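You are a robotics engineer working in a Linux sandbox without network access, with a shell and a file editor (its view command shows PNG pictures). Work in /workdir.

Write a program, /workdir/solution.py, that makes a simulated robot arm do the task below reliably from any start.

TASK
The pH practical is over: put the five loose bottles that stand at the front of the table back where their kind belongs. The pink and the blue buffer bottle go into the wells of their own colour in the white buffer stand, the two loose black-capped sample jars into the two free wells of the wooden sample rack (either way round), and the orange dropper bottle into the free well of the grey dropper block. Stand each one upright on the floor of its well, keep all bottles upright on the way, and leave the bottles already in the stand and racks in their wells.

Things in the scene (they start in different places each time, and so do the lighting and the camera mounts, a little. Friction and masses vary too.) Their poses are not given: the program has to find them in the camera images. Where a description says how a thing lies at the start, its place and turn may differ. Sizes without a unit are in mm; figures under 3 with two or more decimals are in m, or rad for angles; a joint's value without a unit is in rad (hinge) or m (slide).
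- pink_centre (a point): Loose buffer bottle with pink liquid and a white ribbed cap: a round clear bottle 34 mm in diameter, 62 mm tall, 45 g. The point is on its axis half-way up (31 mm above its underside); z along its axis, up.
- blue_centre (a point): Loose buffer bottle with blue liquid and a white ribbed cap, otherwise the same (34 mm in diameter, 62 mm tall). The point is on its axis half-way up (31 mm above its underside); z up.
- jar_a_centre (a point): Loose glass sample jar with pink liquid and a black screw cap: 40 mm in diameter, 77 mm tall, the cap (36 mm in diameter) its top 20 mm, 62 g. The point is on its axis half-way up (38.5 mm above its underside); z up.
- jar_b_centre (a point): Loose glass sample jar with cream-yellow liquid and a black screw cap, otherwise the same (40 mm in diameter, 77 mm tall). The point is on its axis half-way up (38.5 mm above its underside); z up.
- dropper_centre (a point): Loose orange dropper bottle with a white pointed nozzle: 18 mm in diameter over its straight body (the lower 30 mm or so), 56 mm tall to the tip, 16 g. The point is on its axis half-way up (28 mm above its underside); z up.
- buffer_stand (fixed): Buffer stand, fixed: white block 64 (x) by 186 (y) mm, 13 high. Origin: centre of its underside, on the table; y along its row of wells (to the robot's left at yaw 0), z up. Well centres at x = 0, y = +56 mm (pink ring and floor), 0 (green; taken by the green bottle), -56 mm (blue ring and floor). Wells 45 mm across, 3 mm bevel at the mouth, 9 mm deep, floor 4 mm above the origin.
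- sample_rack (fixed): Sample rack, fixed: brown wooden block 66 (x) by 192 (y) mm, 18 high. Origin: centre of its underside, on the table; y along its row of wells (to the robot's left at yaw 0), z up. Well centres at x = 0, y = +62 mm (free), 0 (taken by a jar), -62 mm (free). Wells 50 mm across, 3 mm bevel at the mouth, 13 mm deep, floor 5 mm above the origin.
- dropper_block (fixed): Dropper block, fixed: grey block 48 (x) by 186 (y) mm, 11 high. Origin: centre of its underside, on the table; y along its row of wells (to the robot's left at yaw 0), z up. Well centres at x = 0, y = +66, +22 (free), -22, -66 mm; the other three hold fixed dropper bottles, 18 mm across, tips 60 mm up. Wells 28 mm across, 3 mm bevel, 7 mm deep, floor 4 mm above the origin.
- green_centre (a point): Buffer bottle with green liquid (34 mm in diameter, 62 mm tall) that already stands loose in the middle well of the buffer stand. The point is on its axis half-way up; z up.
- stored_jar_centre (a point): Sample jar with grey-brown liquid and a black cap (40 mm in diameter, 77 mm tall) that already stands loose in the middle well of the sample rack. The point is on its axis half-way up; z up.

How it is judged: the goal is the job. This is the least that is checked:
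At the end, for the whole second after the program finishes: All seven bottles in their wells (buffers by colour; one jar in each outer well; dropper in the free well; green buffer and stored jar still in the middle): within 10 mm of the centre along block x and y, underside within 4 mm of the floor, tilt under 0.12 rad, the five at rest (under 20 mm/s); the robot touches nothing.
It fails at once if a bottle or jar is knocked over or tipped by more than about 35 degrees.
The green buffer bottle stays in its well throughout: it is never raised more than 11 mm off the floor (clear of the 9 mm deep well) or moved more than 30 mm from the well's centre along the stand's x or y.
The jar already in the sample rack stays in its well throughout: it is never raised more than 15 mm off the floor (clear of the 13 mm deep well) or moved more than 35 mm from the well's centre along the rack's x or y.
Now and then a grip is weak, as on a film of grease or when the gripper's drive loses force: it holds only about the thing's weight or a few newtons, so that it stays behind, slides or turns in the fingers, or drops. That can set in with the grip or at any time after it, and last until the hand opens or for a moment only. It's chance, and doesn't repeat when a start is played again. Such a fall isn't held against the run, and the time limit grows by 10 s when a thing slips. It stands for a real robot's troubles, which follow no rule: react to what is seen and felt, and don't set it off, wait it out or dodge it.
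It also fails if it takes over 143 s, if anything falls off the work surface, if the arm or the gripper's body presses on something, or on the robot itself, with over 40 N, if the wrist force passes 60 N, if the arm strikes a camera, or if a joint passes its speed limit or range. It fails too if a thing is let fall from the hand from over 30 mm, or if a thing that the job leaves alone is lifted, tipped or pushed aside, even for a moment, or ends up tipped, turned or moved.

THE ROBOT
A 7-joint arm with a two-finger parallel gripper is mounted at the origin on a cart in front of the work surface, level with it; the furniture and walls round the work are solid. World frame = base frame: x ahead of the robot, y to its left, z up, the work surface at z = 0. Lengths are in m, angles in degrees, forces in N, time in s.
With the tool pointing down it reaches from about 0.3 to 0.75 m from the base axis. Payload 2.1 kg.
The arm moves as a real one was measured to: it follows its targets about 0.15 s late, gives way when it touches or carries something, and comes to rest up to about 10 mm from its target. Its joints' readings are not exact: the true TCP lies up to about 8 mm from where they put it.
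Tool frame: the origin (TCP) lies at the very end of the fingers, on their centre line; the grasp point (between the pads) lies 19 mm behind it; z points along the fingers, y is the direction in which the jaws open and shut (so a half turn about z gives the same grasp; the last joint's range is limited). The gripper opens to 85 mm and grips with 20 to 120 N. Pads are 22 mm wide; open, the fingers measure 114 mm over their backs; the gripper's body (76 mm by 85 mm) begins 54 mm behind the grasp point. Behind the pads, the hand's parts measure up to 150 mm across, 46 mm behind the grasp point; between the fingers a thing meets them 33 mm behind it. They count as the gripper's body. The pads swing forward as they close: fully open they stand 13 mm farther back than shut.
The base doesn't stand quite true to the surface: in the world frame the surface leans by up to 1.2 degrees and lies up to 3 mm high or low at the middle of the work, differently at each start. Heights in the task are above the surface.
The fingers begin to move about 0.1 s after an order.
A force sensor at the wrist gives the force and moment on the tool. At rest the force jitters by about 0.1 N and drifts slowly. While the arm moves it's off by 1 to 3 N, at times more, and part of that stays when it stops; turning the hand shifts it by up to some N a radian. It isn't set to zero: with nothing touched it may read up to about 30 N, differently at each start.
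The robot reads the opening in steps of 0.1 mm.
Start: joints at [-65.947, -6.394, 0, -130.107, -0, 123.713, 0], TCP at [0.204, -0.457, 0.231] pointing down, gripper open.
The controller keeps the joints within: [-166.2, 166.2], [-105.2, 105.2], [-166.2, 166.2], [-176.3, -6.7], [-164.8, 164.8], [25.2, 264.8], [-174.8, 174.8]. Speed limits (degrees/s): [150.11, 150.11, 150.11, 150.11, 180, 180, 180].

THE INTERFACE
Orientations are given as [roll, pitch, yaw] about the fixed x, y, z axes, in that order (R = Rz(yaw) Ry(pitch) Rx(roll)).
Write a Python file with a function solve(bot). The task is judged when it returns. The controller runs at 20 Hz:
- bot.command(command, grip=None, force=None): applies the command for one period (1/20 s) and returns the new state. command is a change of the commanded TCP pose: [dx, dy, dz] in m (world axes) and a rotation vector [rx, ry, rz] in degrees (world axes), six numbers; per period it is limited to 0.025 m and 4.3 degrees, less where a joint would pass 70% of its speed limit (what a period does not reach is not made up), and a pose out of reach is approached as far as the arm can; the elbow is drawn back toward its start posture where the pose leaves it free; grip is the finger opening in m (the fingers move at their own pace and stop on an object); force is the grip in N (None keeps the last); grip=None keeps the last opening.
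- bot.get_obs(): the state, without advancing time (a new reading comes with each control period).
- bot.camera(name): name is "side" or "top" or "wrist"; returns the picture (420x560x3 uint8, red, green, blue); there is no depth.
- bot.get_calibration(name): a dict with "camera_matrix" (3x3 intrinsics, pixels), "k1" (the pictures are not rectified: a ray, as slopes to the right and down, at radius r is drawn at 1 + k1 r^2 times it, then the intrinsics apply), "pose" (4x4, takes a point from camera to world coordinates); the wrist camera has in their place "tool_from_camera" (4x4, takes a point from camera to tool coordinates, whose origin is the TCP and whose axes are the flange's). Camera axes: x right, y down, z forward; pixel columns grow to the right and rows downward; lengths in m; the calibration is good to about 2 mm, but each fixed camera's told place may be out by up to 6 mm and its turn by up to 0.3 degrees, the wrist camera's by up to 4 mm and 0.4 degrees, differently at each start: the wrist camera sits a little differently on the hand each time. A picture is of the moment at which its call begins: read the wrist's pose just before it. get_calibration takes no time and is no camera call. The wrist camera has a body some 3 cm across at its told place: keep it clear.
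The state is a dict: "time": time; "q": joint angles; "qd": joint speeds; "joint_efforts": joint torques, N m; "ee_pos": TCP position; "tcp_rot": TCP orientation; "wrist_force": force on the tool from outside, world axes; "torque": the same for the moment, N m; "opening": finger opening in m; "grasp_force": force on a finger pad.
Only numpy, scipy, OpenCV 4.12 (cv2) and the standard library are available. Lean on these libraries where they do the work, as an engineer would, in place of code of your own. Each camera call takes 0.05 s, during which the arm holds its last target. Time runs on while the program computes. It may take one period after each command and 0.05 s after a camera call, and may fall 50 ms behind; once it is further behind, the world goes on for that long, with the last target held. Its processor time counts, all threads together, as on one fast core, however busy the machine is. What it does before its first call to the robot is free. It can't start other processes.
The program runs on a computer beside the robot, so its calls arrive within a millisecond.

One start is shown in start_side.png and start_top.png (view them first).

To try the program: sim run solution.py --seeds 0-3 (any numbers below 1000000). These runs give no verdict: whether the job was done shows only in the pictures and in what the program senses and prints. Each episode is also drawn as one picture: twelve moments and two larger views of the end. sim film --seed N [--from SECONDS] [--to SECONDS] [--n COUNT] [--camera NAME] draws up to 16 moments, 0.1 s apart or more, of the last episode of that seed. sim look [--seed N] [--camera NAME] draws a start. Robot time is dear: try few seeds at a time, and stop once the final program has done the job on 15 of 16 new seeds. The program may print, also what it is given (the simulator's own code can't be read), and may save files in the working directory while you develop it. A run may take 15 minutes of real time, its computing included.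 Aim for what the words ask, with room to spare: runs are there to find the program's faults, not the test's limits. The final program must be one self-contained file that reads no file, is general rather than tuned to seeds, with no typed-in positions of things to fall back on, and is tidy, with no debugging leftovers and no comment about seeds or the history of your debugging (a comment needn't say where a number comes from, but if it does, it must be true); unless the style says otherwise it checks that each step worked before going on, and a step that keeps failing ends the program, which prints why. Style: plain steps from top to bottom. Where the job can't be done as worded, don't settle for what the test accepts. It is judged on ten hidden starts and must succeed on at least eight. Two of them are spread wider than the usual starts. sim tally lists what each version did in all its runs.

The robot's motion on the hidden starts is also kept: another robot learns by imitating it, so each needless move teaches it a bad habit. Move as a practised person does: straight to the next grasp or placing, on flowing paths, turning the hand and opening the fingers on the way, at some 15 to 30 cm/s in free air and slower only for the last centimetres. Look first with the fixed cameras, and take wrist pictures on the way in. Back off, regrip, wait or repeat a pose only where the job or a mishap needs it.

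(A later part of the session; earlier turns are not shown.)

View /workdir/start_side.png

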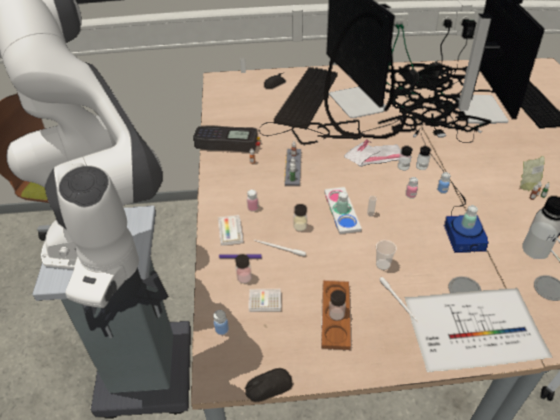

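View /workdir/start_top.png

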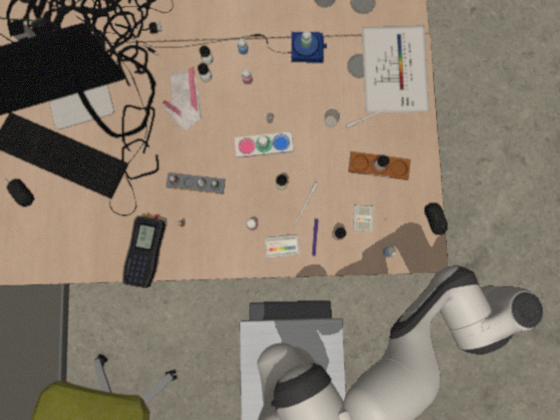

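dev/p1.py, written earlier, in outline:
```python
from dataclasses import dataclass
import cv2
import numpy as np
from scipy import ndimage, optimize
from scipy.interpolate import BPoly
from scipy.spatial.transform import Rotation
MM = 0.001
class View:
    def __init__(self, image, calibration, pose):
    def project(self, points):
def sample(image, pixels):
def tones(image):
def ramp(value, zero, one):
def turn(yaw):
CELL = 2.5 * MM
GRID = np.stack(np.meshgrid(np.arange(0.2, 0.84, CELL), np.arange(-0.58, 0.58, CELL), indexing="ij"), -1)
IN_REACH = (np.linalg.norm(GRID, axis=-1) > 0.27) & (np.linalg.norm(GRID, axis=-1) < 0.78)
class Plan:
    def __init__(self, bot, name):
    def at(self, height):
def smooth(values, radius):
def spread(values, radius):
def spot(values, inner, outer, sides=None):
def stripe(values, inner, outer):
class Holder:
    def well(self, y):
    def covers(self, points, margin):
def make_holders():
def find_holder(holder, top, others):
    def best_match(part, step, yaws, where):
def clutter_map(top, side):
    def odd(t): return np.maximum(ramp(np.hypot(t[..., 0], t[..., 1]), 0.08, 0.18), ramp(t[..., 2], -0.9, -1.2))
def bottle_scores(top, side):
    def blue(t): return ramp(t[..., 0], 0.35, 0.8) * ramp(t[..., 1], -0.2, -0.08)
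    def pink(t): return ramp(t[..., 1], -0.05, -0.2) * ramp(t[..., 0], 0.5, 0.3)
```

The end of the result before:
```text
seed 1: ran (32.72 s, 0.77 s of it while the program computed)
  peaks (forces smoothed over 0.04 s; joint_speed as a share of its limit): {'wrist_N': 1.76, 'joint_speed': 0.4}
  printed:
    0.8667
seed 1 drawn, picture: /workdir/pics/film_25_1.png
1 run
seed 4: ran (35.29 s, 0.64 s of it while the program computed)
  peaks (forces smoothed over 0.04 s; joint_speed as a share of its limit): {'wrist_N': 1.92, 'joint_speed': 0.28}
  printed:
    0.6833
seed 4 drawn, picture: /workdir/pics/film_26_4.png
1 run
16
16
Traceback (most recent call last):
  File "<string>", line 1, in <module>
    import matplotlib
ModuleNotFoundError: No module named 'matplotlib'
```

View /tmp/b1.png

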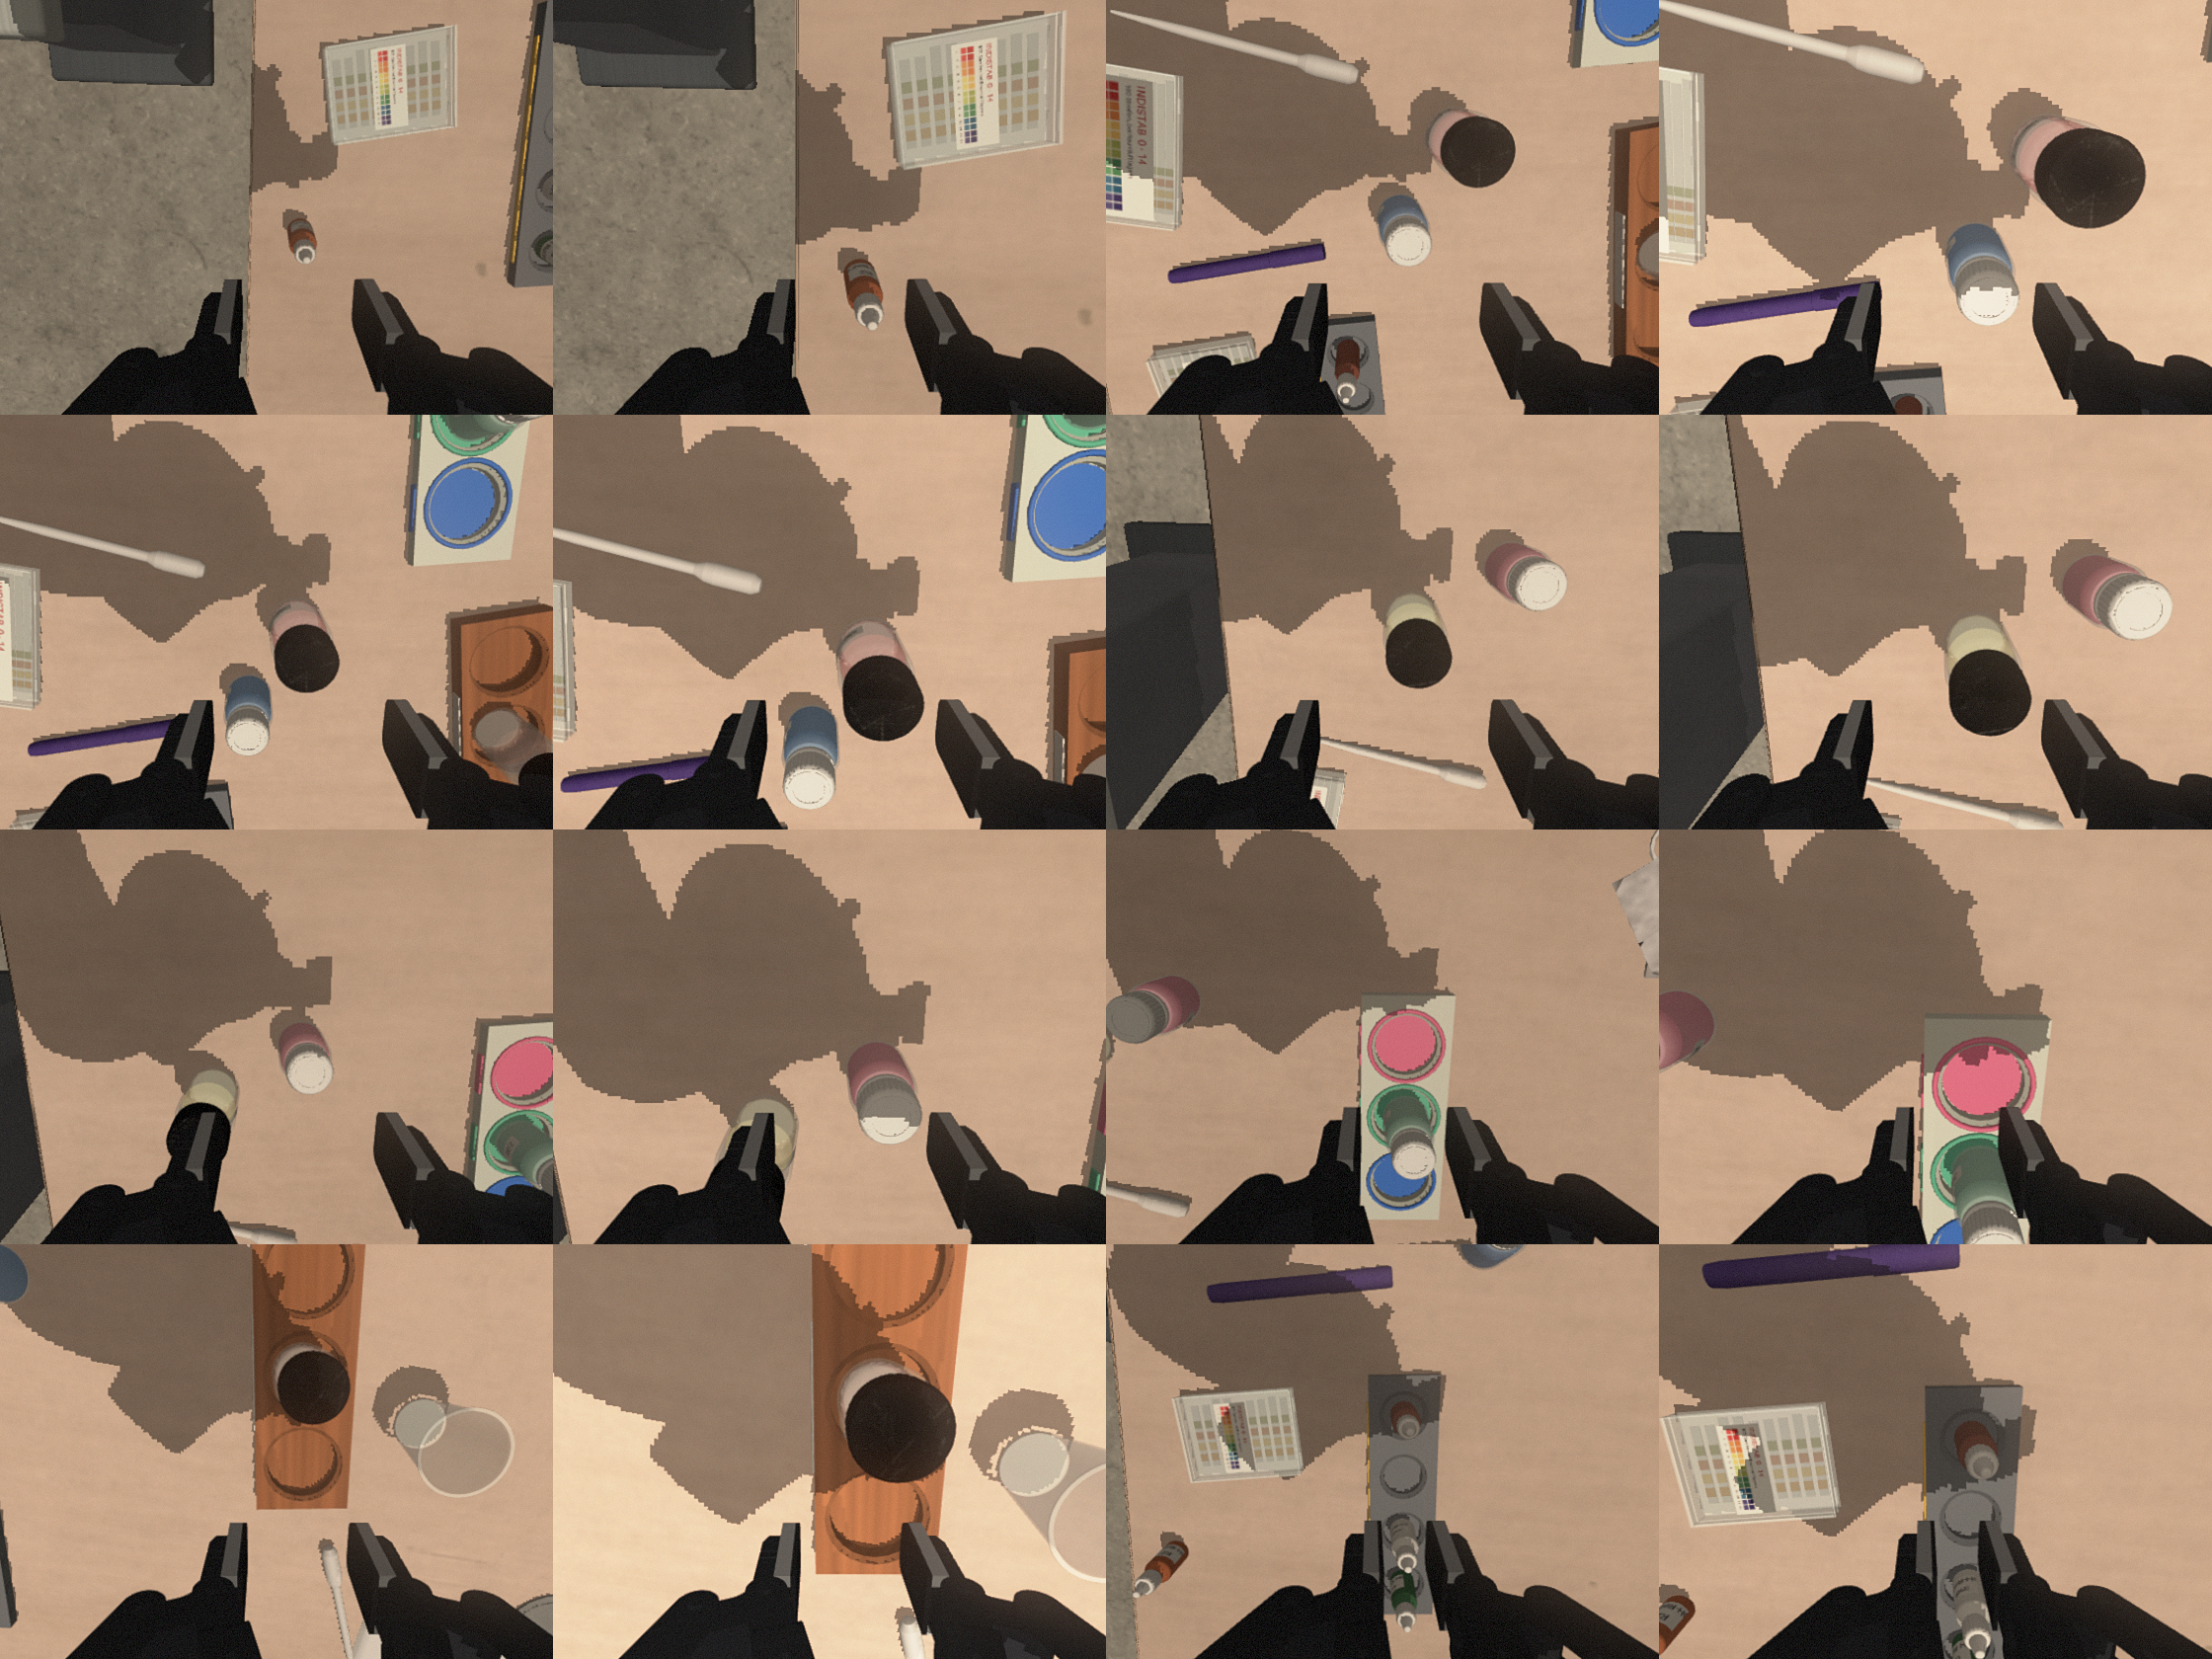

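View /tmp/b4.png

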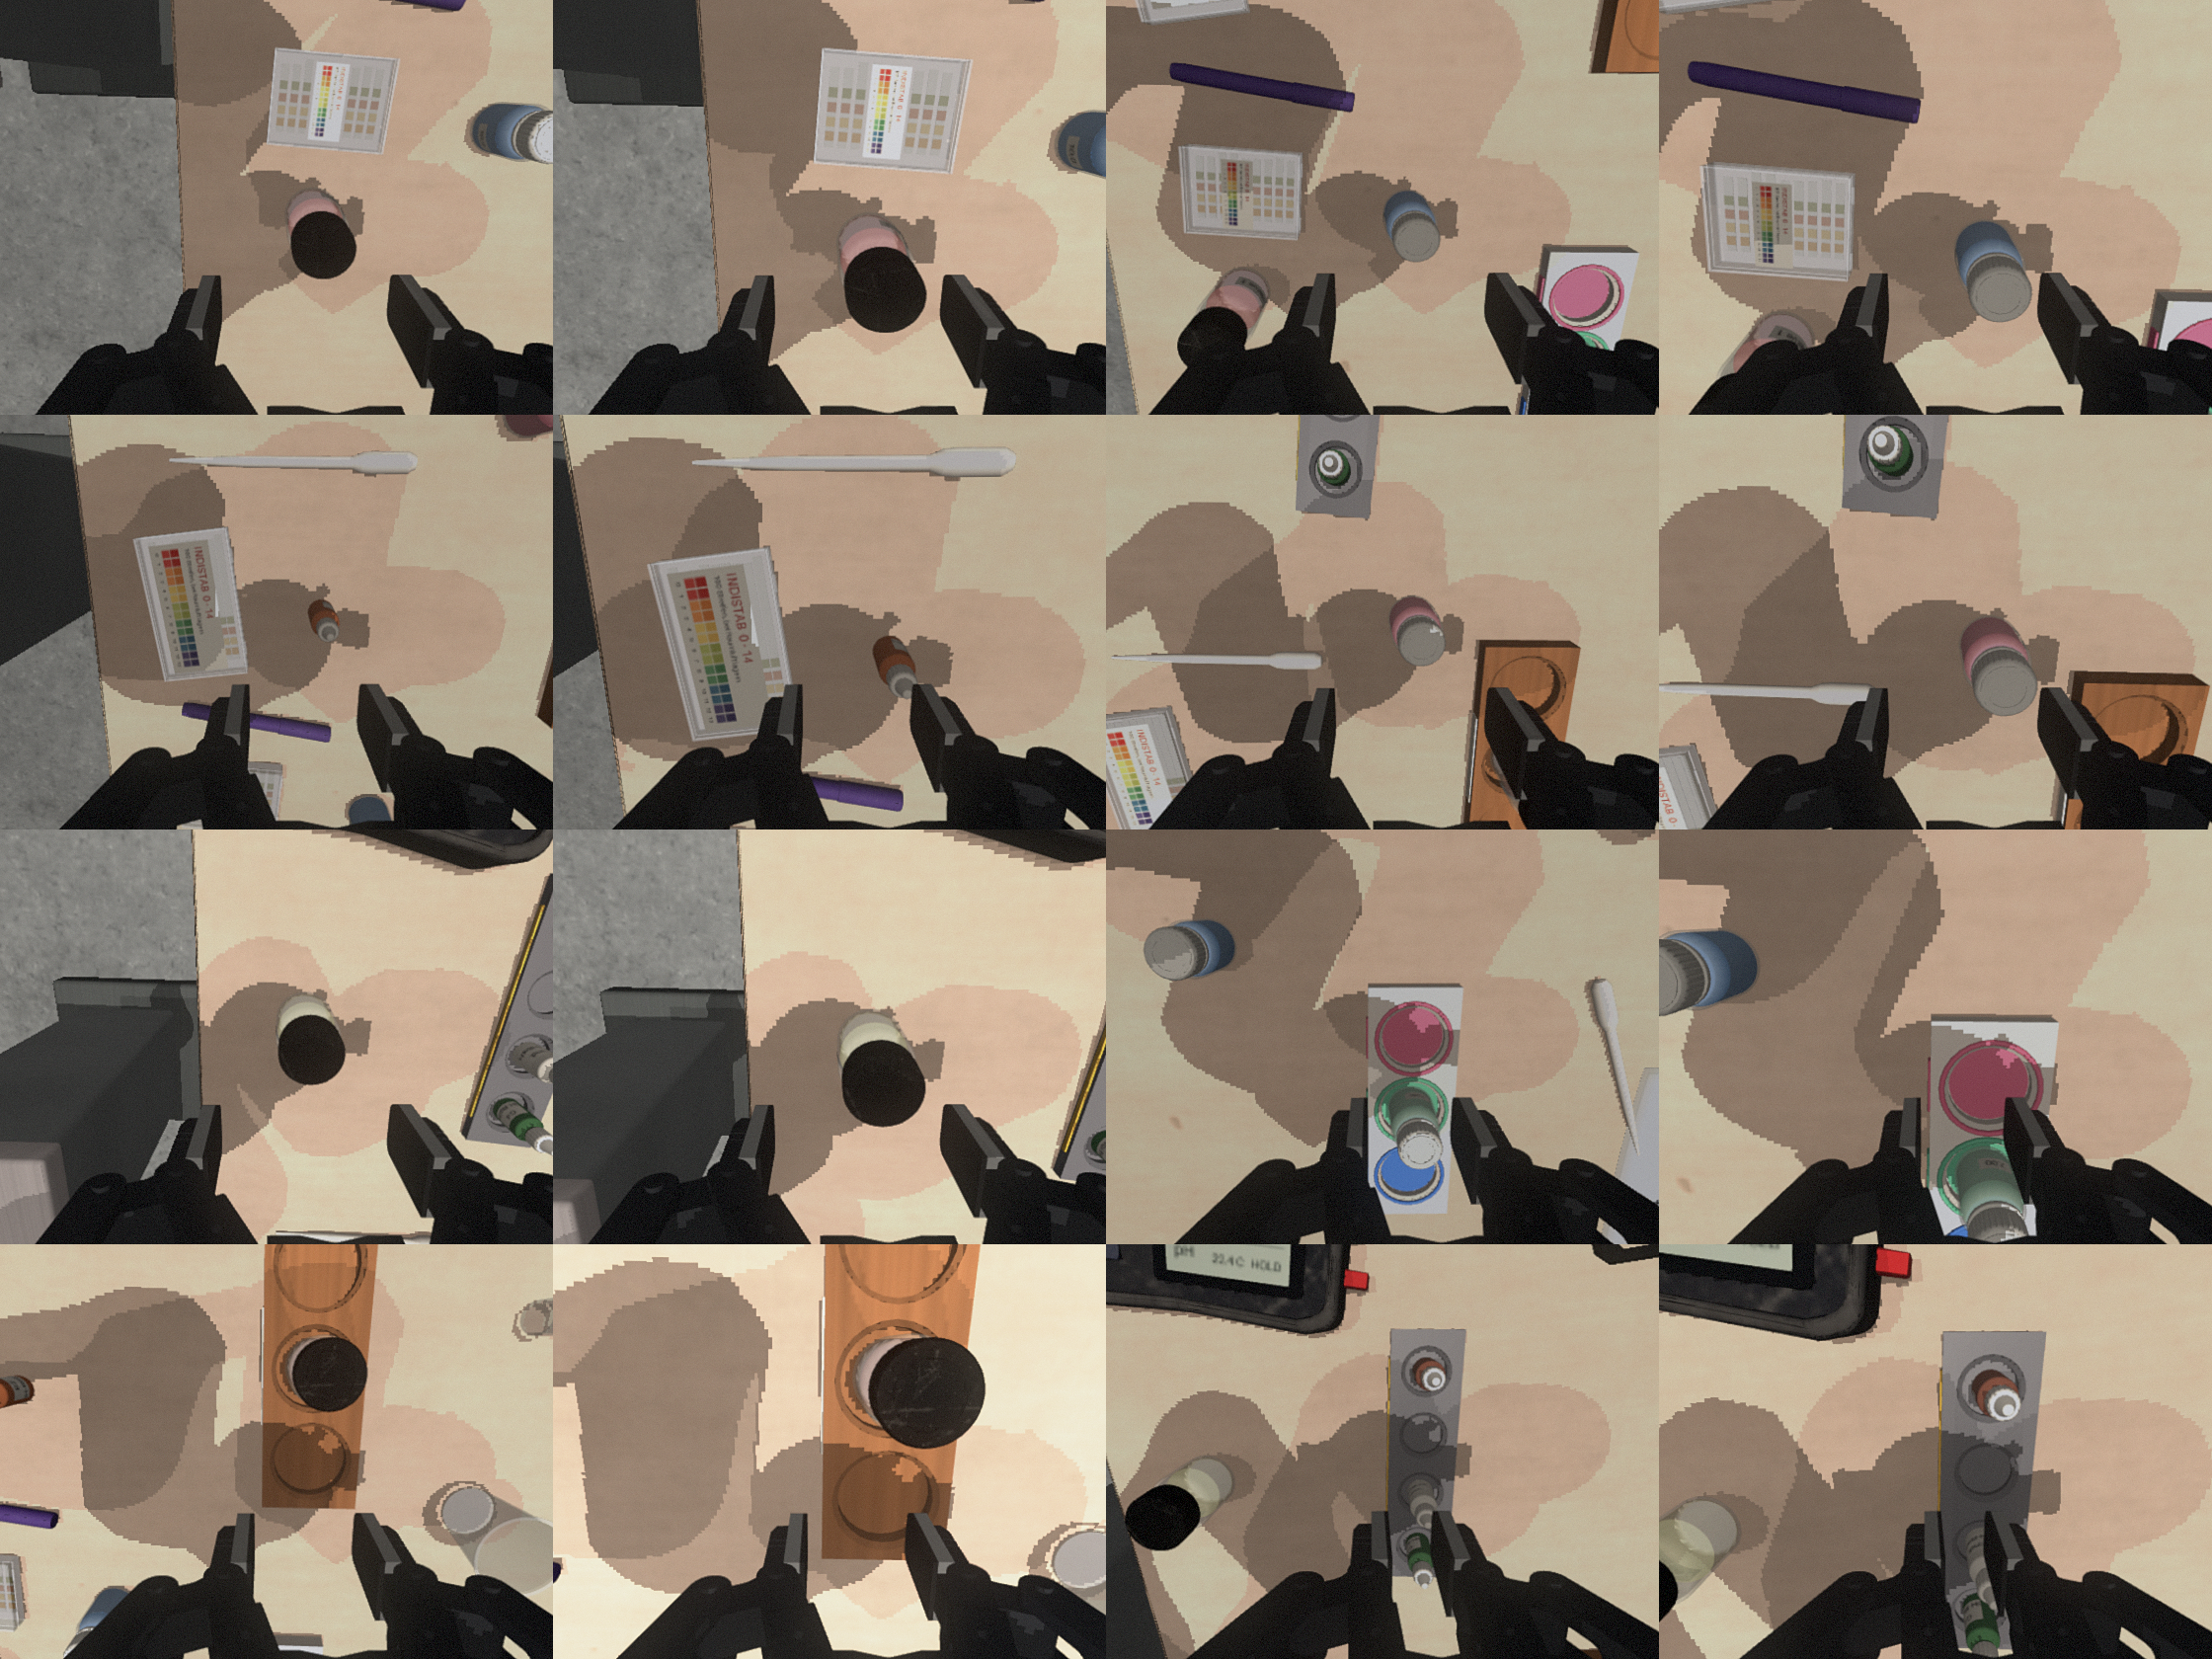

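```bash
cd /workdir/dev; python3 -c "
import pickle,numpy as np
np.set_printoptions(precision=1,suppress=True,linewidth=200)
for s in (1,4):
    d=pickle.load(open(f'data/tour{s}.pk','rb')); L=d['log']
    t=np.array([o['time'] for c,o in L]); C=np.array([c for c,o in L]); P=np.array([o['ee_pos'] for c,o in L])
    for lag in (0.05,.1,.125,.15,.2):
        R=np.array([np.interp(t-lag,t,C[:,i]) for i in range(3)]).T; print(lag,(P-R).std(0)*1e3)
    R=np.array([np.interp(t-.1,t,C[:,i]) for i in range(3)]).T
    for i in range(0,len(L) if s==1 else 0,2):
        o=L[i][1]; r=o['tcp_rot']
        if t[i]<12 or t[i]>26: print('%.2f'%t[i],C[i,:3]*1e3,(P[i]-R[i])*1e3,np.array([r[0]%360-180,r[1],r[2]-C[i,3]]),o['wrist_force'],'%.1f'%(o['opening']*1e3))
"
```

```bash
cd /workdir/dev; cat > z.py <<'E'
import pickle
from p1 import *
def view(p,cal):
    T=np.eye(4); T[:3,:3]=Rotation.from_euler('xyz',p[1]['tcp_rot'],degrees=True).as_matrix(); T[:3,3]=p[1]['ee_pos']
    return View(p[2],cal,T@cal['tool_from_camera'])
if __name__=='__main__':
  # rectify onto the vertical plane through the bottle, 0.2 mm per px
  out=[]
  for s in (1,4):
    d=pickle.load(open(f'data/tour{s}.pk','rb')); row=[]
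    for k,p in d['B']:
        best=None
        for pc in d['pics']:
            v=view(pc,d['cal']); uv=v.project(np.array([[*p,0],[*p,.07]]))
            if (uv>[45,45]).all() and (uv<[515,290]).all() or ((uv>[45,45]).all() and (uv<[515,380]).all() and (abs(uv[:,0]-320)<30).all()):
                r=np.append(p,.03)-v.pose[:3,3]; q=np.hypot(*r[:2])/np.linalg.norm(r)**2
                if best is None or q>best[0]: best=(q,v,uv)
        _,v,uv=best; c=uv.mean(0); im=cv2.getRectSubPix(v.image,(140,160),tuple(c))
        row.append(cv2.resize(im,None,fx=3,fy=3,interpolation=cv2.INTER_CUBIC))
    out.append(np.hstack(row))
  cv2.imwrite('/tmp/a0.png',np.vstack(out)[...,::-1])
E
python3 z.py
```

View /tmp/a0.png

```text
0.05 [9.4 7.3 8.4]
0.1 [6.5 4.  5.5]
0.125 [5.3 2.9 4.2]
0.15 [4.4 2.8 3. ]
0.2 [4.4 5.2 2.7]
0.97 [ 204.1 -455.5  230.8] [-0.5 -0.8  0.4] [0.  0.  0.1] [ 1.1 -6.8 -3.1] 85.4
1.07 [ 207.7 -449.4  227.9] [-0.5 -0.7  0.3] [0.  0.  0.9] [ 0.9 -7.1 -2.9] 79.8
1.17 [ 214.2 -438.3  222.4] [-3.3 -4.7  1.6] [-0.   0.2  2.3] [-0.1 -7.8 -3. ] 66.2
1.27 [ 223.1 -423.1  215. ] [-5.5 -7.9  1.4] [-0.1  1.   3.7] [ 0.5 -7.4 -2.4] 51.6
1.37 [ 233.7 -404.9  206. ] [-5.7 -9.5  0.3] [-0.3  1.9  4.9] [ 1.3 -7.3 -2.3] 44.0
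1.47 [ 245.6 -384.6  196.1] [ -4.7 -10.6  -0.3] [-0.7  2.3  5.8] [ 1.3 -6.8 -4. ] 44.0
1.57 [ 258.  -363.3  185.7] [ -4.1 -10.6  -0.4] [-1.   2.5  6.5] [ 0.8 -6.8 -3.6] 44.0
1.67 [ 270.5 -342.   175.2] [ -4.  -10.    0.1] [-1.2  2.5  6.8] [-0.3 -6.  -3.2] 44.0
1.82 [ 287.8 -312.2  160.7] [-4.6 -8.5  0.4] [-1.5  2.2  6.8] [ 2.1 -4.8 -3.2] 44.0
1.92 [ 297.7 -295.3  152.4] [ -6.7 -10.3   1.8] [-1.6  1.9  6.6] [ 0.5 -7.7 -1.9] 44.0
2.07 [ 308.4 -277.   143.4] [-4.8 -5.3 -0.5] [-1.7  1.7  5.3] [ 1.5 -5.3 -3.9] 44.0
2.17 [ 312.  -270.8  140.4] [-4.5 -4.1 -1.1] [-1.8  1.4  4.3] [ 1.5 -6.4 -3.9] 44.0
2.32 [ 312.5 -270.   140. ] [-2.7 -0.  -3.1] [-1.7  1.1  2.3] [ 1.5 -6.  -3.3] 44.0
2.42 [ 312.5 -270.   140. ] [-2.   0.8 -3.8] [-1.7  1.   1.7] [ 0.5 -7.2 -3.2] 44.0
2.52 [ 312.5 -270.   140. ] [-2.   0.1 -3.5] [-1.6  0.9  1.4] [ 0.5 -7.  -2.9] 44.0
2.62 [ 312.5 -270.   140. ] [-2.4 -0.5 -3.3] [-1.5  0.9  1.2] [ 0.7 -7.1 -2.9] 44.0
2.72 [ 312.5 -270.   140. ] [-2.4 -0.7 -3.2] [-1.5  0.9  1.1] [ 0.6 -7.2 -3.1] 44.0
2.87 [ 312.5 -270.   139.1] [-2.  -0.3 -3.1] [-1.4  1.   1. ] [ 0.6 -6.9 -3.2] 44.0
2.97 [ 312.5 -270.   132.3] [-1.8  0.  -2.1] [-1.4  1.   1. ] [ 0.5 -7.2 -2.9] 44.0
3.07 [ 312.5 -270.   121. ] [-2.3  0.6  3.1] [-1.2  1.   0.9] [ 0.7 -7.4 -2.7] 44.0
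3.17 [ 312.5 -270.   107.5] [-4.   2.2  9. ] [-1.1  0.9  0.8] [ 0.6 -7.1 -2.2] 44.0
3.27 [ 312.5 -270.    94. ] [-5.3  4.2 12.1] [-0.8  0.8  0.7] [ 0.6 -6.7 -3. ] 44.0
3.37 [ 312.5 -270.    82.7] [-5.7  5.8 11.9] [-0.6  1.   0.6] [-0.1 -7.1 -3.6] 44.0
3.47 [ 312.5 -270.    75.9] [-5.6  6.   9.1] [-0.6  1.2  0.5] [ 0.4 -6.9 -3.4] 44.0
3.57 [ 312.5 -270.    75. ] [-5.   5.6  4.5] [-0.6  1.3  0.5] [ 0.1 -7.3 -4.5] 44.0
3.67 [ 312.5 -270.    75. ] [-4.7  5.4 -1. ] [-0.6  1.4  0.4] [ 0.3 -7.  -4.3] 44.0
3.77 [ 312.5 -270.    75. ] [-4.2  5.  -1.9] [-0.5  1.3  0.4] [ 0.3 -6.7 -3.2] 44.0
3.87 [ 312.5 -270.    75. ] [-3.   4.4 -1.2] [-0.4  1.2  0.4] [ 0.5 -7.  -3.4] 44.0
3.97 [ 312.5 -270.    75. ] [-2.5  4.1 -0.8] [-0.4  1.2  0.4] [ 0.7 -7.1 -3.2] 44.0
4.12 [ 312.5 -270.    75.9] [-2.5  4.1 -0.8] [-0.4  1.2  0.4] [ 0.6 -7.  -3. ] 44.0
4.22 [ 312.5 -270.    82.7] [-2.5  4.  -1.7] [-0.3  1.2  0.4] [ 0.4 -7.1 -3.3] 44.0
4.32 [ 312.5 -270.    94. ] [-1.   2.8 -7.2] [-0.2  1.   0.4] [ 0.7 -7.  -4. ] 44.0
4.42 [ 312.5 -270.   107.5] [  2.6  -0.5 -13.3] [0.3 0.5 0.5] [ 0.9 -7.4 -3.7] 44.0
4.52 [ 312.5 -270.   121. ] [  5.1  -3.3 -16.5] [0.6 0.1 0.5] [ 1.2 -7.  -3.5] 44.0
4.62 [ 312.5 -270.   132.3] [  6.   -4.9 -15.4] [ 0.6 -0.1  0.5] [ 1.2 -7.2 -3.1] 44.0
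4.72 [ 312.5 -270.   139.1] [  5.8  -5.3 -11.3] [ 0.6 -0.4  0.5] [ 1.2 -7.7 -2.7] 44.0
4.87 [ 313.  -269.4  140. ] [ 3.9 -4.1 -3.3] [ 0.5 -0.6  0.6] [ 0.6 -6.8 -2.3] 44.0
4.97 [ 316.9 -264.9  140. ] [ 2.7 -3.7 -0.4] [ 0.5 -0.5  0.6] [ 0.2 -7.6 -2.4] 49.9
5.07 [ 324.3 -256.4  140. ] [-0.1 -5.9 -0.8] [ 0.4 -0.5  0.7] [-0.4 -7.8 -3.1] 59.9
5.17 [ 334.6 -244.6  140. ] [-2.9 -8.5 -1. ] [ 0.4 -0.4  0.9] [-0.2 -8.2 -2.8] 60.0
5.27 [ 347.4 -229.9  140. ] [ -5.  -10.   -1.1] [ 0.3 -0.5  1.1] [ 0.3 -7.9 -4. ] 60.0
5.37 [ 362.1 -213.   140. ] [ -7.  -10.   -1.2] [ 0.2 -0.6  1.3] [ 0.  -8.  -3.5] 60.0
5.47 [ 378.3 -194.3  140. ] [-8.8 -9.7 -0.6] [ 0.2 -0.9  1.5] [ 0.2 -7.4 -3.3] 60.0
5.57 [ 395.5 -174.6  140. ] [-9.9 -9.8  1. ] [ 0.3 -1.1  1.6] [ 2.2 -6.8 -2.4] 60.0
5.67 [ 413.1 -154.3  140. ] [-10.7 -10.1   2.3] [ 0.6 -1.3  1.7] [ 0.8 -7.7 -3.3] 60.0
5.77 [ 430.7 -134.   140. ] [-11.1 -10.1   2.9] [ 0.8 -1.4  1.7] [ 0.5 -6.7 -3.3] 60.0
5.92 [ 456.  -104.9  140. ] [-10.8  -9.    3. ] [ 1.1 -1.1  1.6] [ 0.9 -5.2 -3.5] 60.0
6.02 [471.5 -87.2 140. ] [-12.6 -10.8   2.5] [ 1.4 -0.7  1.4] [-0.3 -7.3 -3.3] 60.0
6.17 [491.2 -64.5 140. ] [-9.5 -5.5  3.1] [ 1.7 -0.   1.2] [ 2.1 -5.9 -2.8] 60.0
6.27 [501.3 -52.9 140. ] [-9.7 -4.9  2.5] [1.6 0.2 1.1] [ 0.4 -7.2 -2.5] 60.0
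6.42 [510.7 -42.  140. ] [-6.4 -1.8  2.2] [1.5 0.4 0.9] [ 1.5 -5.7 -2.5] 60.0
6.52 [512.5 -40.  140. ] [-5.  -0.6  1.1] [1.4 0.5 0.8] [ 0.7 -7.2 -3.2] 60.0
6.62 [512.5 -40.  140. ] [-2.1  1.9  0.3] [1.2 0.6 0.7] [ 0.9 -6.4 -3.5] 60.0
6.72 [512.5 -40.  140. ] [-0.5  2.9 -0.4] [1.1 0.7 0.6] [ 0.5 -7.2 -3. ] 60.0
6.82 [512.5 -40.  140. ] [-0.6  1.6 -0.5] [1.  0.7 0.5] [ 0.5 -7.1 -3.5] 60.0
6.92 [512.5 -40.  140. ] [-0.8  0.6 -0.6] [0.9 0.7 0.4] [ 0.3 -7.1 -3.2] 60.0
7.02 [512.5 -40.  140. ] [-0.8  0.6 -0.6] [0.9 0.6 0.4] [ 0.7 -7.1 -3.1] 60.0
7.17 [512.5 -40.  136.7] [-0.8  1.  -0.3] [0.9 0.6 0.5] [ 0.6 -7.  -3.1] 60.0
7.27 [512.5 -40.  128.1] [-0.9  1.   2.2] [0.9 0.6 0.5] [ 0.7 -7.3 -2.7] 60.0
7.37 [512.5 -40.  116.4] [-2.3  1.2  7.2] [0.5 0.7 0.5] [ 0.2 -7.3 -1.8] 60.0
7.47 [512.5 -40.  103.6] [-5.7  1.3 10.3] [-0.5  0.8  0.5] [ 1.  -7.6 -1.7] 60.0
7.57 [512.5 -40.   91.9] [-7.7  1.3 10.4] [-1.1  0.9  0.5] [ 0.1 -7.5 -3.1] 60.0
7.67 [512.5 -40.   83.3] [-8.   1.3  8.1] [-1.4  1.   0.4] [ 0.3 -8.4 -3.4] 60.0
7.77 [512.5 -40.   80. ] [-7.6  1.5  4.3] [-1.5  1.   0.4] [ 0.8 -7.8 -3.1] 60.0
7.87 [512.5 -40.   80. ] [-7.   1.6 -0.1] [-1.5  1.1  0.4] [ 0.3 -7.1 -4.1] 60.0
7.97 [512.5 -40.   80. ] [-6.4  1.5 -2.1] [-1.4  1.   0.4] [ 0.6 -7.1 -3.3] 60.0
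8.07 [512.5 -40.   80. ] [-5.7  1.5 -1.8] [-1.3  1.   0.5] [ 0.5 -6.9 -3.1] 60.0
8.17 [512.5 -40.   80. ] [-5.4  1.4 -1.8] [-1.2  0.9  0.5] [ 0.6 -7.1 -3. ] 60.0
8.27 [512.5 -40.   80. ] [-5.4  1.2 -1.9] [-1.2  0.8  0.5] [ 0.5 -7.1 -3.1] 60.0
8.42 [512.5 -40.   83.3] [-5.4  0.8 -2.5] [-1.3  0.7  0.5] [ 0.5 -7.1 -3. ] 60.0
8.52 [512.5 -40.   91.9] [-4.6  0.6 -4.9] [-1.2  0.7  0.5] [ 0.1 -7.  -3.4] 60.0
8.62 [512.5 -40.  103.6] [ -1.4   0.2 -10.2] [-0.8  0.5  0.5] [ 0.6 -6.6 -4.5] 60.0
8.72 [512.5 -40.  116.4] [  3.6  -0.9 -13.9] [0.1 0.3 0.6] [ 0.7 -7.2 -4.3] 60.0
8.82 [512.5 -40.  128.1] [  6.1  -2.1 -14.3] [ 0.5 -0.1  0.6] [ 1.  -7.7 -3.7] 60.0
8.92 [512.5 -40.  136.7] [  6.5  -3.2 -11.6] [ 0.7 -0.4  0.6] [-0.2 -6.9 -3.4] 60.0
9.02 [512.5 -40.  140. ] [ 5.7 -3.6 -7.3] [ 0.8 -0.7  0.5] [ 0.5 -7.5 -3. ] 60.0
9.17 [513.  -39.2 140. ] [ 3.7 -3.5 -1.3] [ 0.7 -0.8  0.4] [ 0.4 -7.1 -2.3] 60.0
9.27 [516.3 -33.2 140. ] [ 2.6 -4.  -1.2] [ 0.6 -0.8  0.4] [ 0.5 -7.3 -3.2] 65.2
9.37 [522.  -23.2 140. ] [-0.7 -7.2 -1.3] [ 0.6 -0.7  0.6] [ 0.4 -8.3 -3.2] 66.0
9.47 [528.8 -11.3 140. ] [-4.4 -9.4 -0.4] [ 0.7 -0.7  1. ] [-0.2 -7.5 -3.5] 66.0
9.62 [538.6   6.1 140. ] [-6.4 -8.7  2. ] [ 1.1 -0.6  1.2] [ 0.2 -6.6 -2.4] 66.0
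9.72 [543.2  14.3 140. ] [-7.1 -8.5  2.2] [ 1.2 -0.5  1.2] [ 0.4 -7.6 -2.9] 66.0
9.87 [545.   17.5 140. ] [-4.1 -3.5  1.3] [ 1.2 -0.2  1.2] [ 1.4 -6.3 -2.7] 66.0
9.97 [545.   17.5 140. ] [-1.8 -0.3 -0. ] [ 1.  -0.1  1.1] [ 0.7 -6.5 -3.5] 66.0
10.07 [545.   17.5 140. ] [-1.  -0.6 -0.8] [ 0.9 -0.1  1. ] [ 0.9 -7.1 -3.3] 66.0
10.17 [545.   17.5 140. ] [-0.9 -1.4 -0.8] [ 0.9 -0.1  0.9] [ 0.6 -7.1 -2.8] 66.0
10.27 [545.   17.5 140. ] [-0.8 -2.  -0.7] [ 0.9 -0.1  0.8] [ 0.8 -7.3 -3. ] 66.0
10.42 [545.   17.5 139.3] [-0.9 -2.2 -0.7] [ 0.8 -0.1  0.8] [ 0.6 -7.1 -3.2] 66.0
10.52 [545.   17.5 134.7] [-0.9 -2.  -0.1] [ 0.8 -0.1  0.9] [ 0.7 -7.2 -2.9] 66.0
10.62 [545.   17.5 126.9] [-1.3 -2.   3.4] [ 0.7 -0.2  0.9] [ 1.1 -7.1 -2.7] 66.0
10.72 [545.   17.5 117.5] [-3.  -2.   6.5] [ 0.2 -0.1  0.9] [ 0.4 -7.3 -2.1] 66.0
10.82 [545.   17.5 108.1] [-6.1 -2.   7.5] [-0.7 -0.1  0.9] [-0.3 -6.5 -2.9] 66.0
10.92 [545.   17.5 100.3] [-7.5 -1.8  6.8] [-1.2  0.   0.8] [ 0.9 -6.8 -2.5] 66.0
11.02 [545.   17.5  95.7] [-7.2 -1.5  4.8] [-1.4  0.1  0.8] [ 0.4 -7.3 -3.2] 66.0
11.12 [545.   17.5  95. ] [-6.7 -1.3  1.8] [-1.5  0.2  0.8] [ 0.9 -7.2 -3.5] 66.0
11.22 [545.   17.5  95. ] [-6.2 -1.3 -1. ] [-1.5  0.2  0.8] [ 0.7 -7.  -3.5] 66.0
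11.32 [545.   17.5  95. ] [-5.7 -1.4 -1. ] [-1.4  0.2  0.8] [ 0.5 -7.  -3.1] 66.0
11.42 [545.   17.5  95. ] [-5.6 -1.3 -1.1] [-1.3  0.1  0.8] [ 0.7 -7.1 -3.1] 66.0
11.52 [545.   17.5  95. ] [-5.5 -1.4 -1.1] [-1.3  0.1  0.8] [ 0.7 -7.3 -3. ] 66.0
11.67 [545.   17.5  95.7] [-5.5 -1.7 -1.1] [-1.3  0.   0.8] [ 0.6 -7.3 -3.2] 66.0
11.77 [545.   17.5 100.3] [-5.4 -1.7 -1.8] [-1.3 -0.   0.8] [ 0.6 -7.2 -3.1] 66.0
11.87 [545.   17.5 108.1] [-4.4 -1.7 -5.6] [-1.2 -0.   0.9] [ 0.1 -7.1 -3.3] 66.0
11.97 [545.   17.5 117.5] [-1.  -1.7 -9.8] [-0.7 -0.1  0.9] [ 1.1 -7.7 -3.7] 66.0
26.02 [ 715.8 -123.6   73.9] [-9.4  0.6  5.7] [-1.8 -0.5 -0.4] [ 0.8 -7.1 -2.9] 40.0
26.12 [ 715.8 -123.6   70. ] [-8.8  0.4  2. ] [-1.8 -0.5 -0.4] [ 1.  -7.3 -4.3] 40.0
26.22 [ 715.8 -123.6   70. ] [-8.1  0.4 -1.7] [-1.7 -0.5 -0.4] [ 1.2 -6.9 -4.2] 40.0
26.32 [ 715.8 -123.6   70. ] [-7.4  0.4 -2.7] [-1.6 -0.5 -0.4] [ 1.  -6.9 -3. ] 40.0
26.42 [ 715.8 -123.6   70. ] [-6.5  0.3 -1.9] [-1.4 -0.5 -0.4] [ 0.8 -7.1 -3.1] 40.0
26.52 [ 715.8 -123.6   70. ] [-6.4  0.5 -1.8] [-1.4 -0.4 -0.4] [ 0.9 -7.  -3.1] 40.0
26.62 [ 715.8 -123.6   70. ] [-6.3  0.6 -1.8] [-1.4 -0.4 -0.4] [ 0.9 -7.  -3.3] 40.0
26.77 [ 715.8 -123.6   73.9] [-6.3  0.8 -2.3] [-1.4 -0.3 -0.4] [ 0.7 -7.1 -3. ] 40.0
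26.87 [ 715.8 -123.6   83.9] [-5.5  0.7 -4.9] [-1.3 -0.3 -0.4] [ 0.4 -7.  -3.5] 40.0
26.97 [ 715.8 -123.6   97.6] [ -2.1   0.2 -10.3] [-0.8 -0.4 -0.4] [ 0.7 -6.8 -3.9] 40.0
27.07 [ 715.8 -123.6  112.4] [  3.   -0.5 -13.2] [ 0.1 -0.7 -0.4] [ 0.7 -6.5 -3.7] 40.0
27.17 [ 715.8 -123.6  126.1] [  5.7  -0.6 -12.4] [ 0.7 -0.8 -0.5] [ 1.1 -6.9 -3.4] 40.0
27.27 [ 715.8 -123.6  136.1] [ 5.9 -0.4 -9. ] [ 0.8 -0.8 -0.5] [ 0.8 -7.1 -2.4] 40.0
27.37 [ 715.8 -123.6  140. ] [ 4.8  0.1 -4.7] [ 0.8 -0.7 -0.5] [ 0.6 -7.2 -1.9] 40.0
27.52 [ 712.2 -124.6  140. ] [3.4 0.8 0.1] [ 0.7 -0.5 -0.4] [ 0.8 -7.2 -2.1] 40.0
27.62 [ 702.1 -127.6  140. ] [ 5.2  1.3 -1.1] [ 0.5 -0.5 -0.3] [ 1.2 -6.5 -2.5] 26.7
27.72 [ 686.6 -132.2  140. ] [10.8  2.1 -4.5] [ 0.  -0.3 -0.3] [ 1.5 -6.3 -3.2] 18.1
27.82 [ 666.9 -138.   140. ] [15.2  2.  -7.5] [-0.8  0.  -0.4] [ 1.1 -6.8 -2.9] 18.0
27.92 [ 644.1 -144.7  140. ] [18.8  1.1 -7.7] [-1.6  0.4 -0.4] [ 1.2 -7.1 -3.3] 18.0
28.02 [ 619.2 -152.1  140. ] [21.8  0.2 -6.3] [-1.9  0.6 -0.4] [ 1.9 -6.6 -2.8] 18.0
28.12 [ 593.4 -159.7  140. ] [22.9  0.1 -5.1] [-2.2  0.9 -0.4] [ 2.2 -6.6 -2.5] 18.0
28.22 [ 567.8 -167.3  140. ] [22.1  0.2 -4.7] [-2.4  1.  -0.4] [ 1.3 -6.2 -2.4] 18.0
28.37 [ 532.2 -177.8  140. ] [20.7  1.3 -4.5] [-2.5  1.1 -0.4] [ 1.3 -7.9 -3.1] 18.0
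28.47 [ 512.  -183.7  140. ] [19.2  2.6 -4.9] [-2.5  1.2 -0.5] [ 1.9 -7.1 -2.9] 18.0
28.62 [ 489.7 -190.3  140. ] [12.6  1.7 -4.9] [-2.3  1.3 -0.7] [-0.3 -7.9 -3.1] 18.0
28.72 [ 481.7 -192.7  140. ] [ 9.6  2.8 -4.2] [-2.1  1.4 -0.8] [ 0.1 -7.4 -2.8] 18.0
28.87 [ 480.2 -193.1  140. ] [ 1.2  2.9 -3.3] [-1.7  1.4 -1. ] [-0.1 -7.5 -2.7] 18.0
28.97 [ 480.2 -193.1  140. ] [-1.   3.9 -2.4] [-1.4  1.3 -1. ] [ 0.5 -6.8 -3.1] 18.0
29.07 [ 480.2 -193.1  140. ] [-1.2  4.  -2.2] [-1.2  1.2 -1. ] [ 1.1 -7.1 -3.3] 18.0
29.17 [ 480.2 -193.1  140. ] [-1.1  3.9 -2.3] [-1.2  1.2 -1. ] [ 0.9 -7.  -3.1] 18.0
29.27 [ 480.2 -193.1  140. ] [-1.   3.8 -2.3] [-1.2  1.2 -1. ] [ 0.9 -7.1 -3.2] 18.0
29.42 [ 480.2 -193.1  139. ] [-0.9  4.  -2.3] [-1.2  1.2 -1. ] [ 0.9 -6.9 -3.2] 18.0
29.52 [ 480.2 -193.1  131.7] [-0.9  4.2 -1.5] [-1.2  1.1 -1. ] [ 1.1 -7.  -3. ] 18.0
29.62 [ 480.2 -193.1  119.6] [-1.9  4.8  3.8] [-1.1  1.1 -1. ] [ 1.4 -7.2 -2.5] 18.0
29.72 [ 480.2 -193.1  105. ] [-4.2  5.6  9.4] [-1.1  1.1 -0.9] [ 1.  -6.8 -1.9] 18.0
29.82 [ 480.2 -193.1   90.4] [-6.4  6.1 11.7] [-1.1  1.  -1. ] [ 0.4 -6.9 -2.8] 18.0
29.92 [ 480.2 -193.1   78.3] [-7.5  6.  10.2] [-1.2  0.9 -0.9] [ 0.4 -8.  -2.9] 18.0
30.02 [ 480.2 -193.1   71. ] [-7.5  5.6  6.7] [-1.3  0.7 -0.9] [ 1.4 -6.8 -3.7] 18.0
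30.12 [ 480.2 -193.1   70. ] [-6.9  5.   2. ] [-1.4  0.6 -0.8] [ 0.6 -7.  -4. ] 18.0
30.22 [ 480.2 -193.1   70. ] [-6.3  4.7 -2.6] [-1.3  0.6 -0.8] [ 0.8 -6.9 -4.1] 18.0
30.32 [ 480.2 -193.1   70. ] [-5.4  4.4 -2.6] [-1.2  0.5 -0.8] [ 0.9 -6.9 -3.2] 18.0
30.42 [ 480.2 -193.1   70. ] [-4.5  4.  -1.9] [-1.1  0.5 -0.8] [ 1.  -6.9 -3.2] 18.0
30.52 [ 480.2 -193.1   70. ] [-4.2  4.  -1.8] [-1.1  0.5 -0.8] [ 0.7 -7.  -3.2] 18.0
30.62 [ 480.2 -193.1   70. ] [-4.2  4.  -1.8] [-1.1  0.5 -0.8] [ 0.8 -7.  -3. ] 18.0
30.77 [ 480.2 -193.1   73.9] [-4.2  4.1 -2.3] [-1.1  0.5 -0.8] [ 0.6 -6.9 -3.3] 18.0
30.87 [ 480.2 -193.1   83.9] [-3.5  3.9 -5.2] [-1.   0.5 -0.8] [ 0.2 -7.2 -3.5] 18.0
30.97 [ 480.2 -193.1   97.6] [ -0.1   2.7 -11.4] [-0.5  0.3 -0.8] [ 1.1 -7.3 -4.9] 18.0
31.07 [ 480.2 -193.1  112.4] [  4.9   1.1 -15.5] [ 0.3 -0.  -0.8] [ 1.  -7.1 -4. ] 18.0
31.17 [ 480.2 -193.1  126.1] [  7.4   0.6 -15.6] [ 0.7 -0.1 -0.8] [ 0.9 -7.1 -3.5] 18.0
31.27 [ 480.2 -193.1  136.1] [  8.    0.9 -12.1] [ 1.  -0.  -0.8] [ 1.7 -6.7 -2.6] 18.0
31.37 [ 480.2 -193.1  140. ] [ 7.1  1.5 -7.1] [ 1.1  0.  -0.8] [ 0.8 -6.7 -1.1] 18.0
0.05 [8.1 9.1 8.2]
0.1 [5.9 4.8 5.5]
0.125 [5.  3.3 4.2]
0.15 [4.6 3.1 3.2]
0.2 [5.  6.5 2.8]
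```

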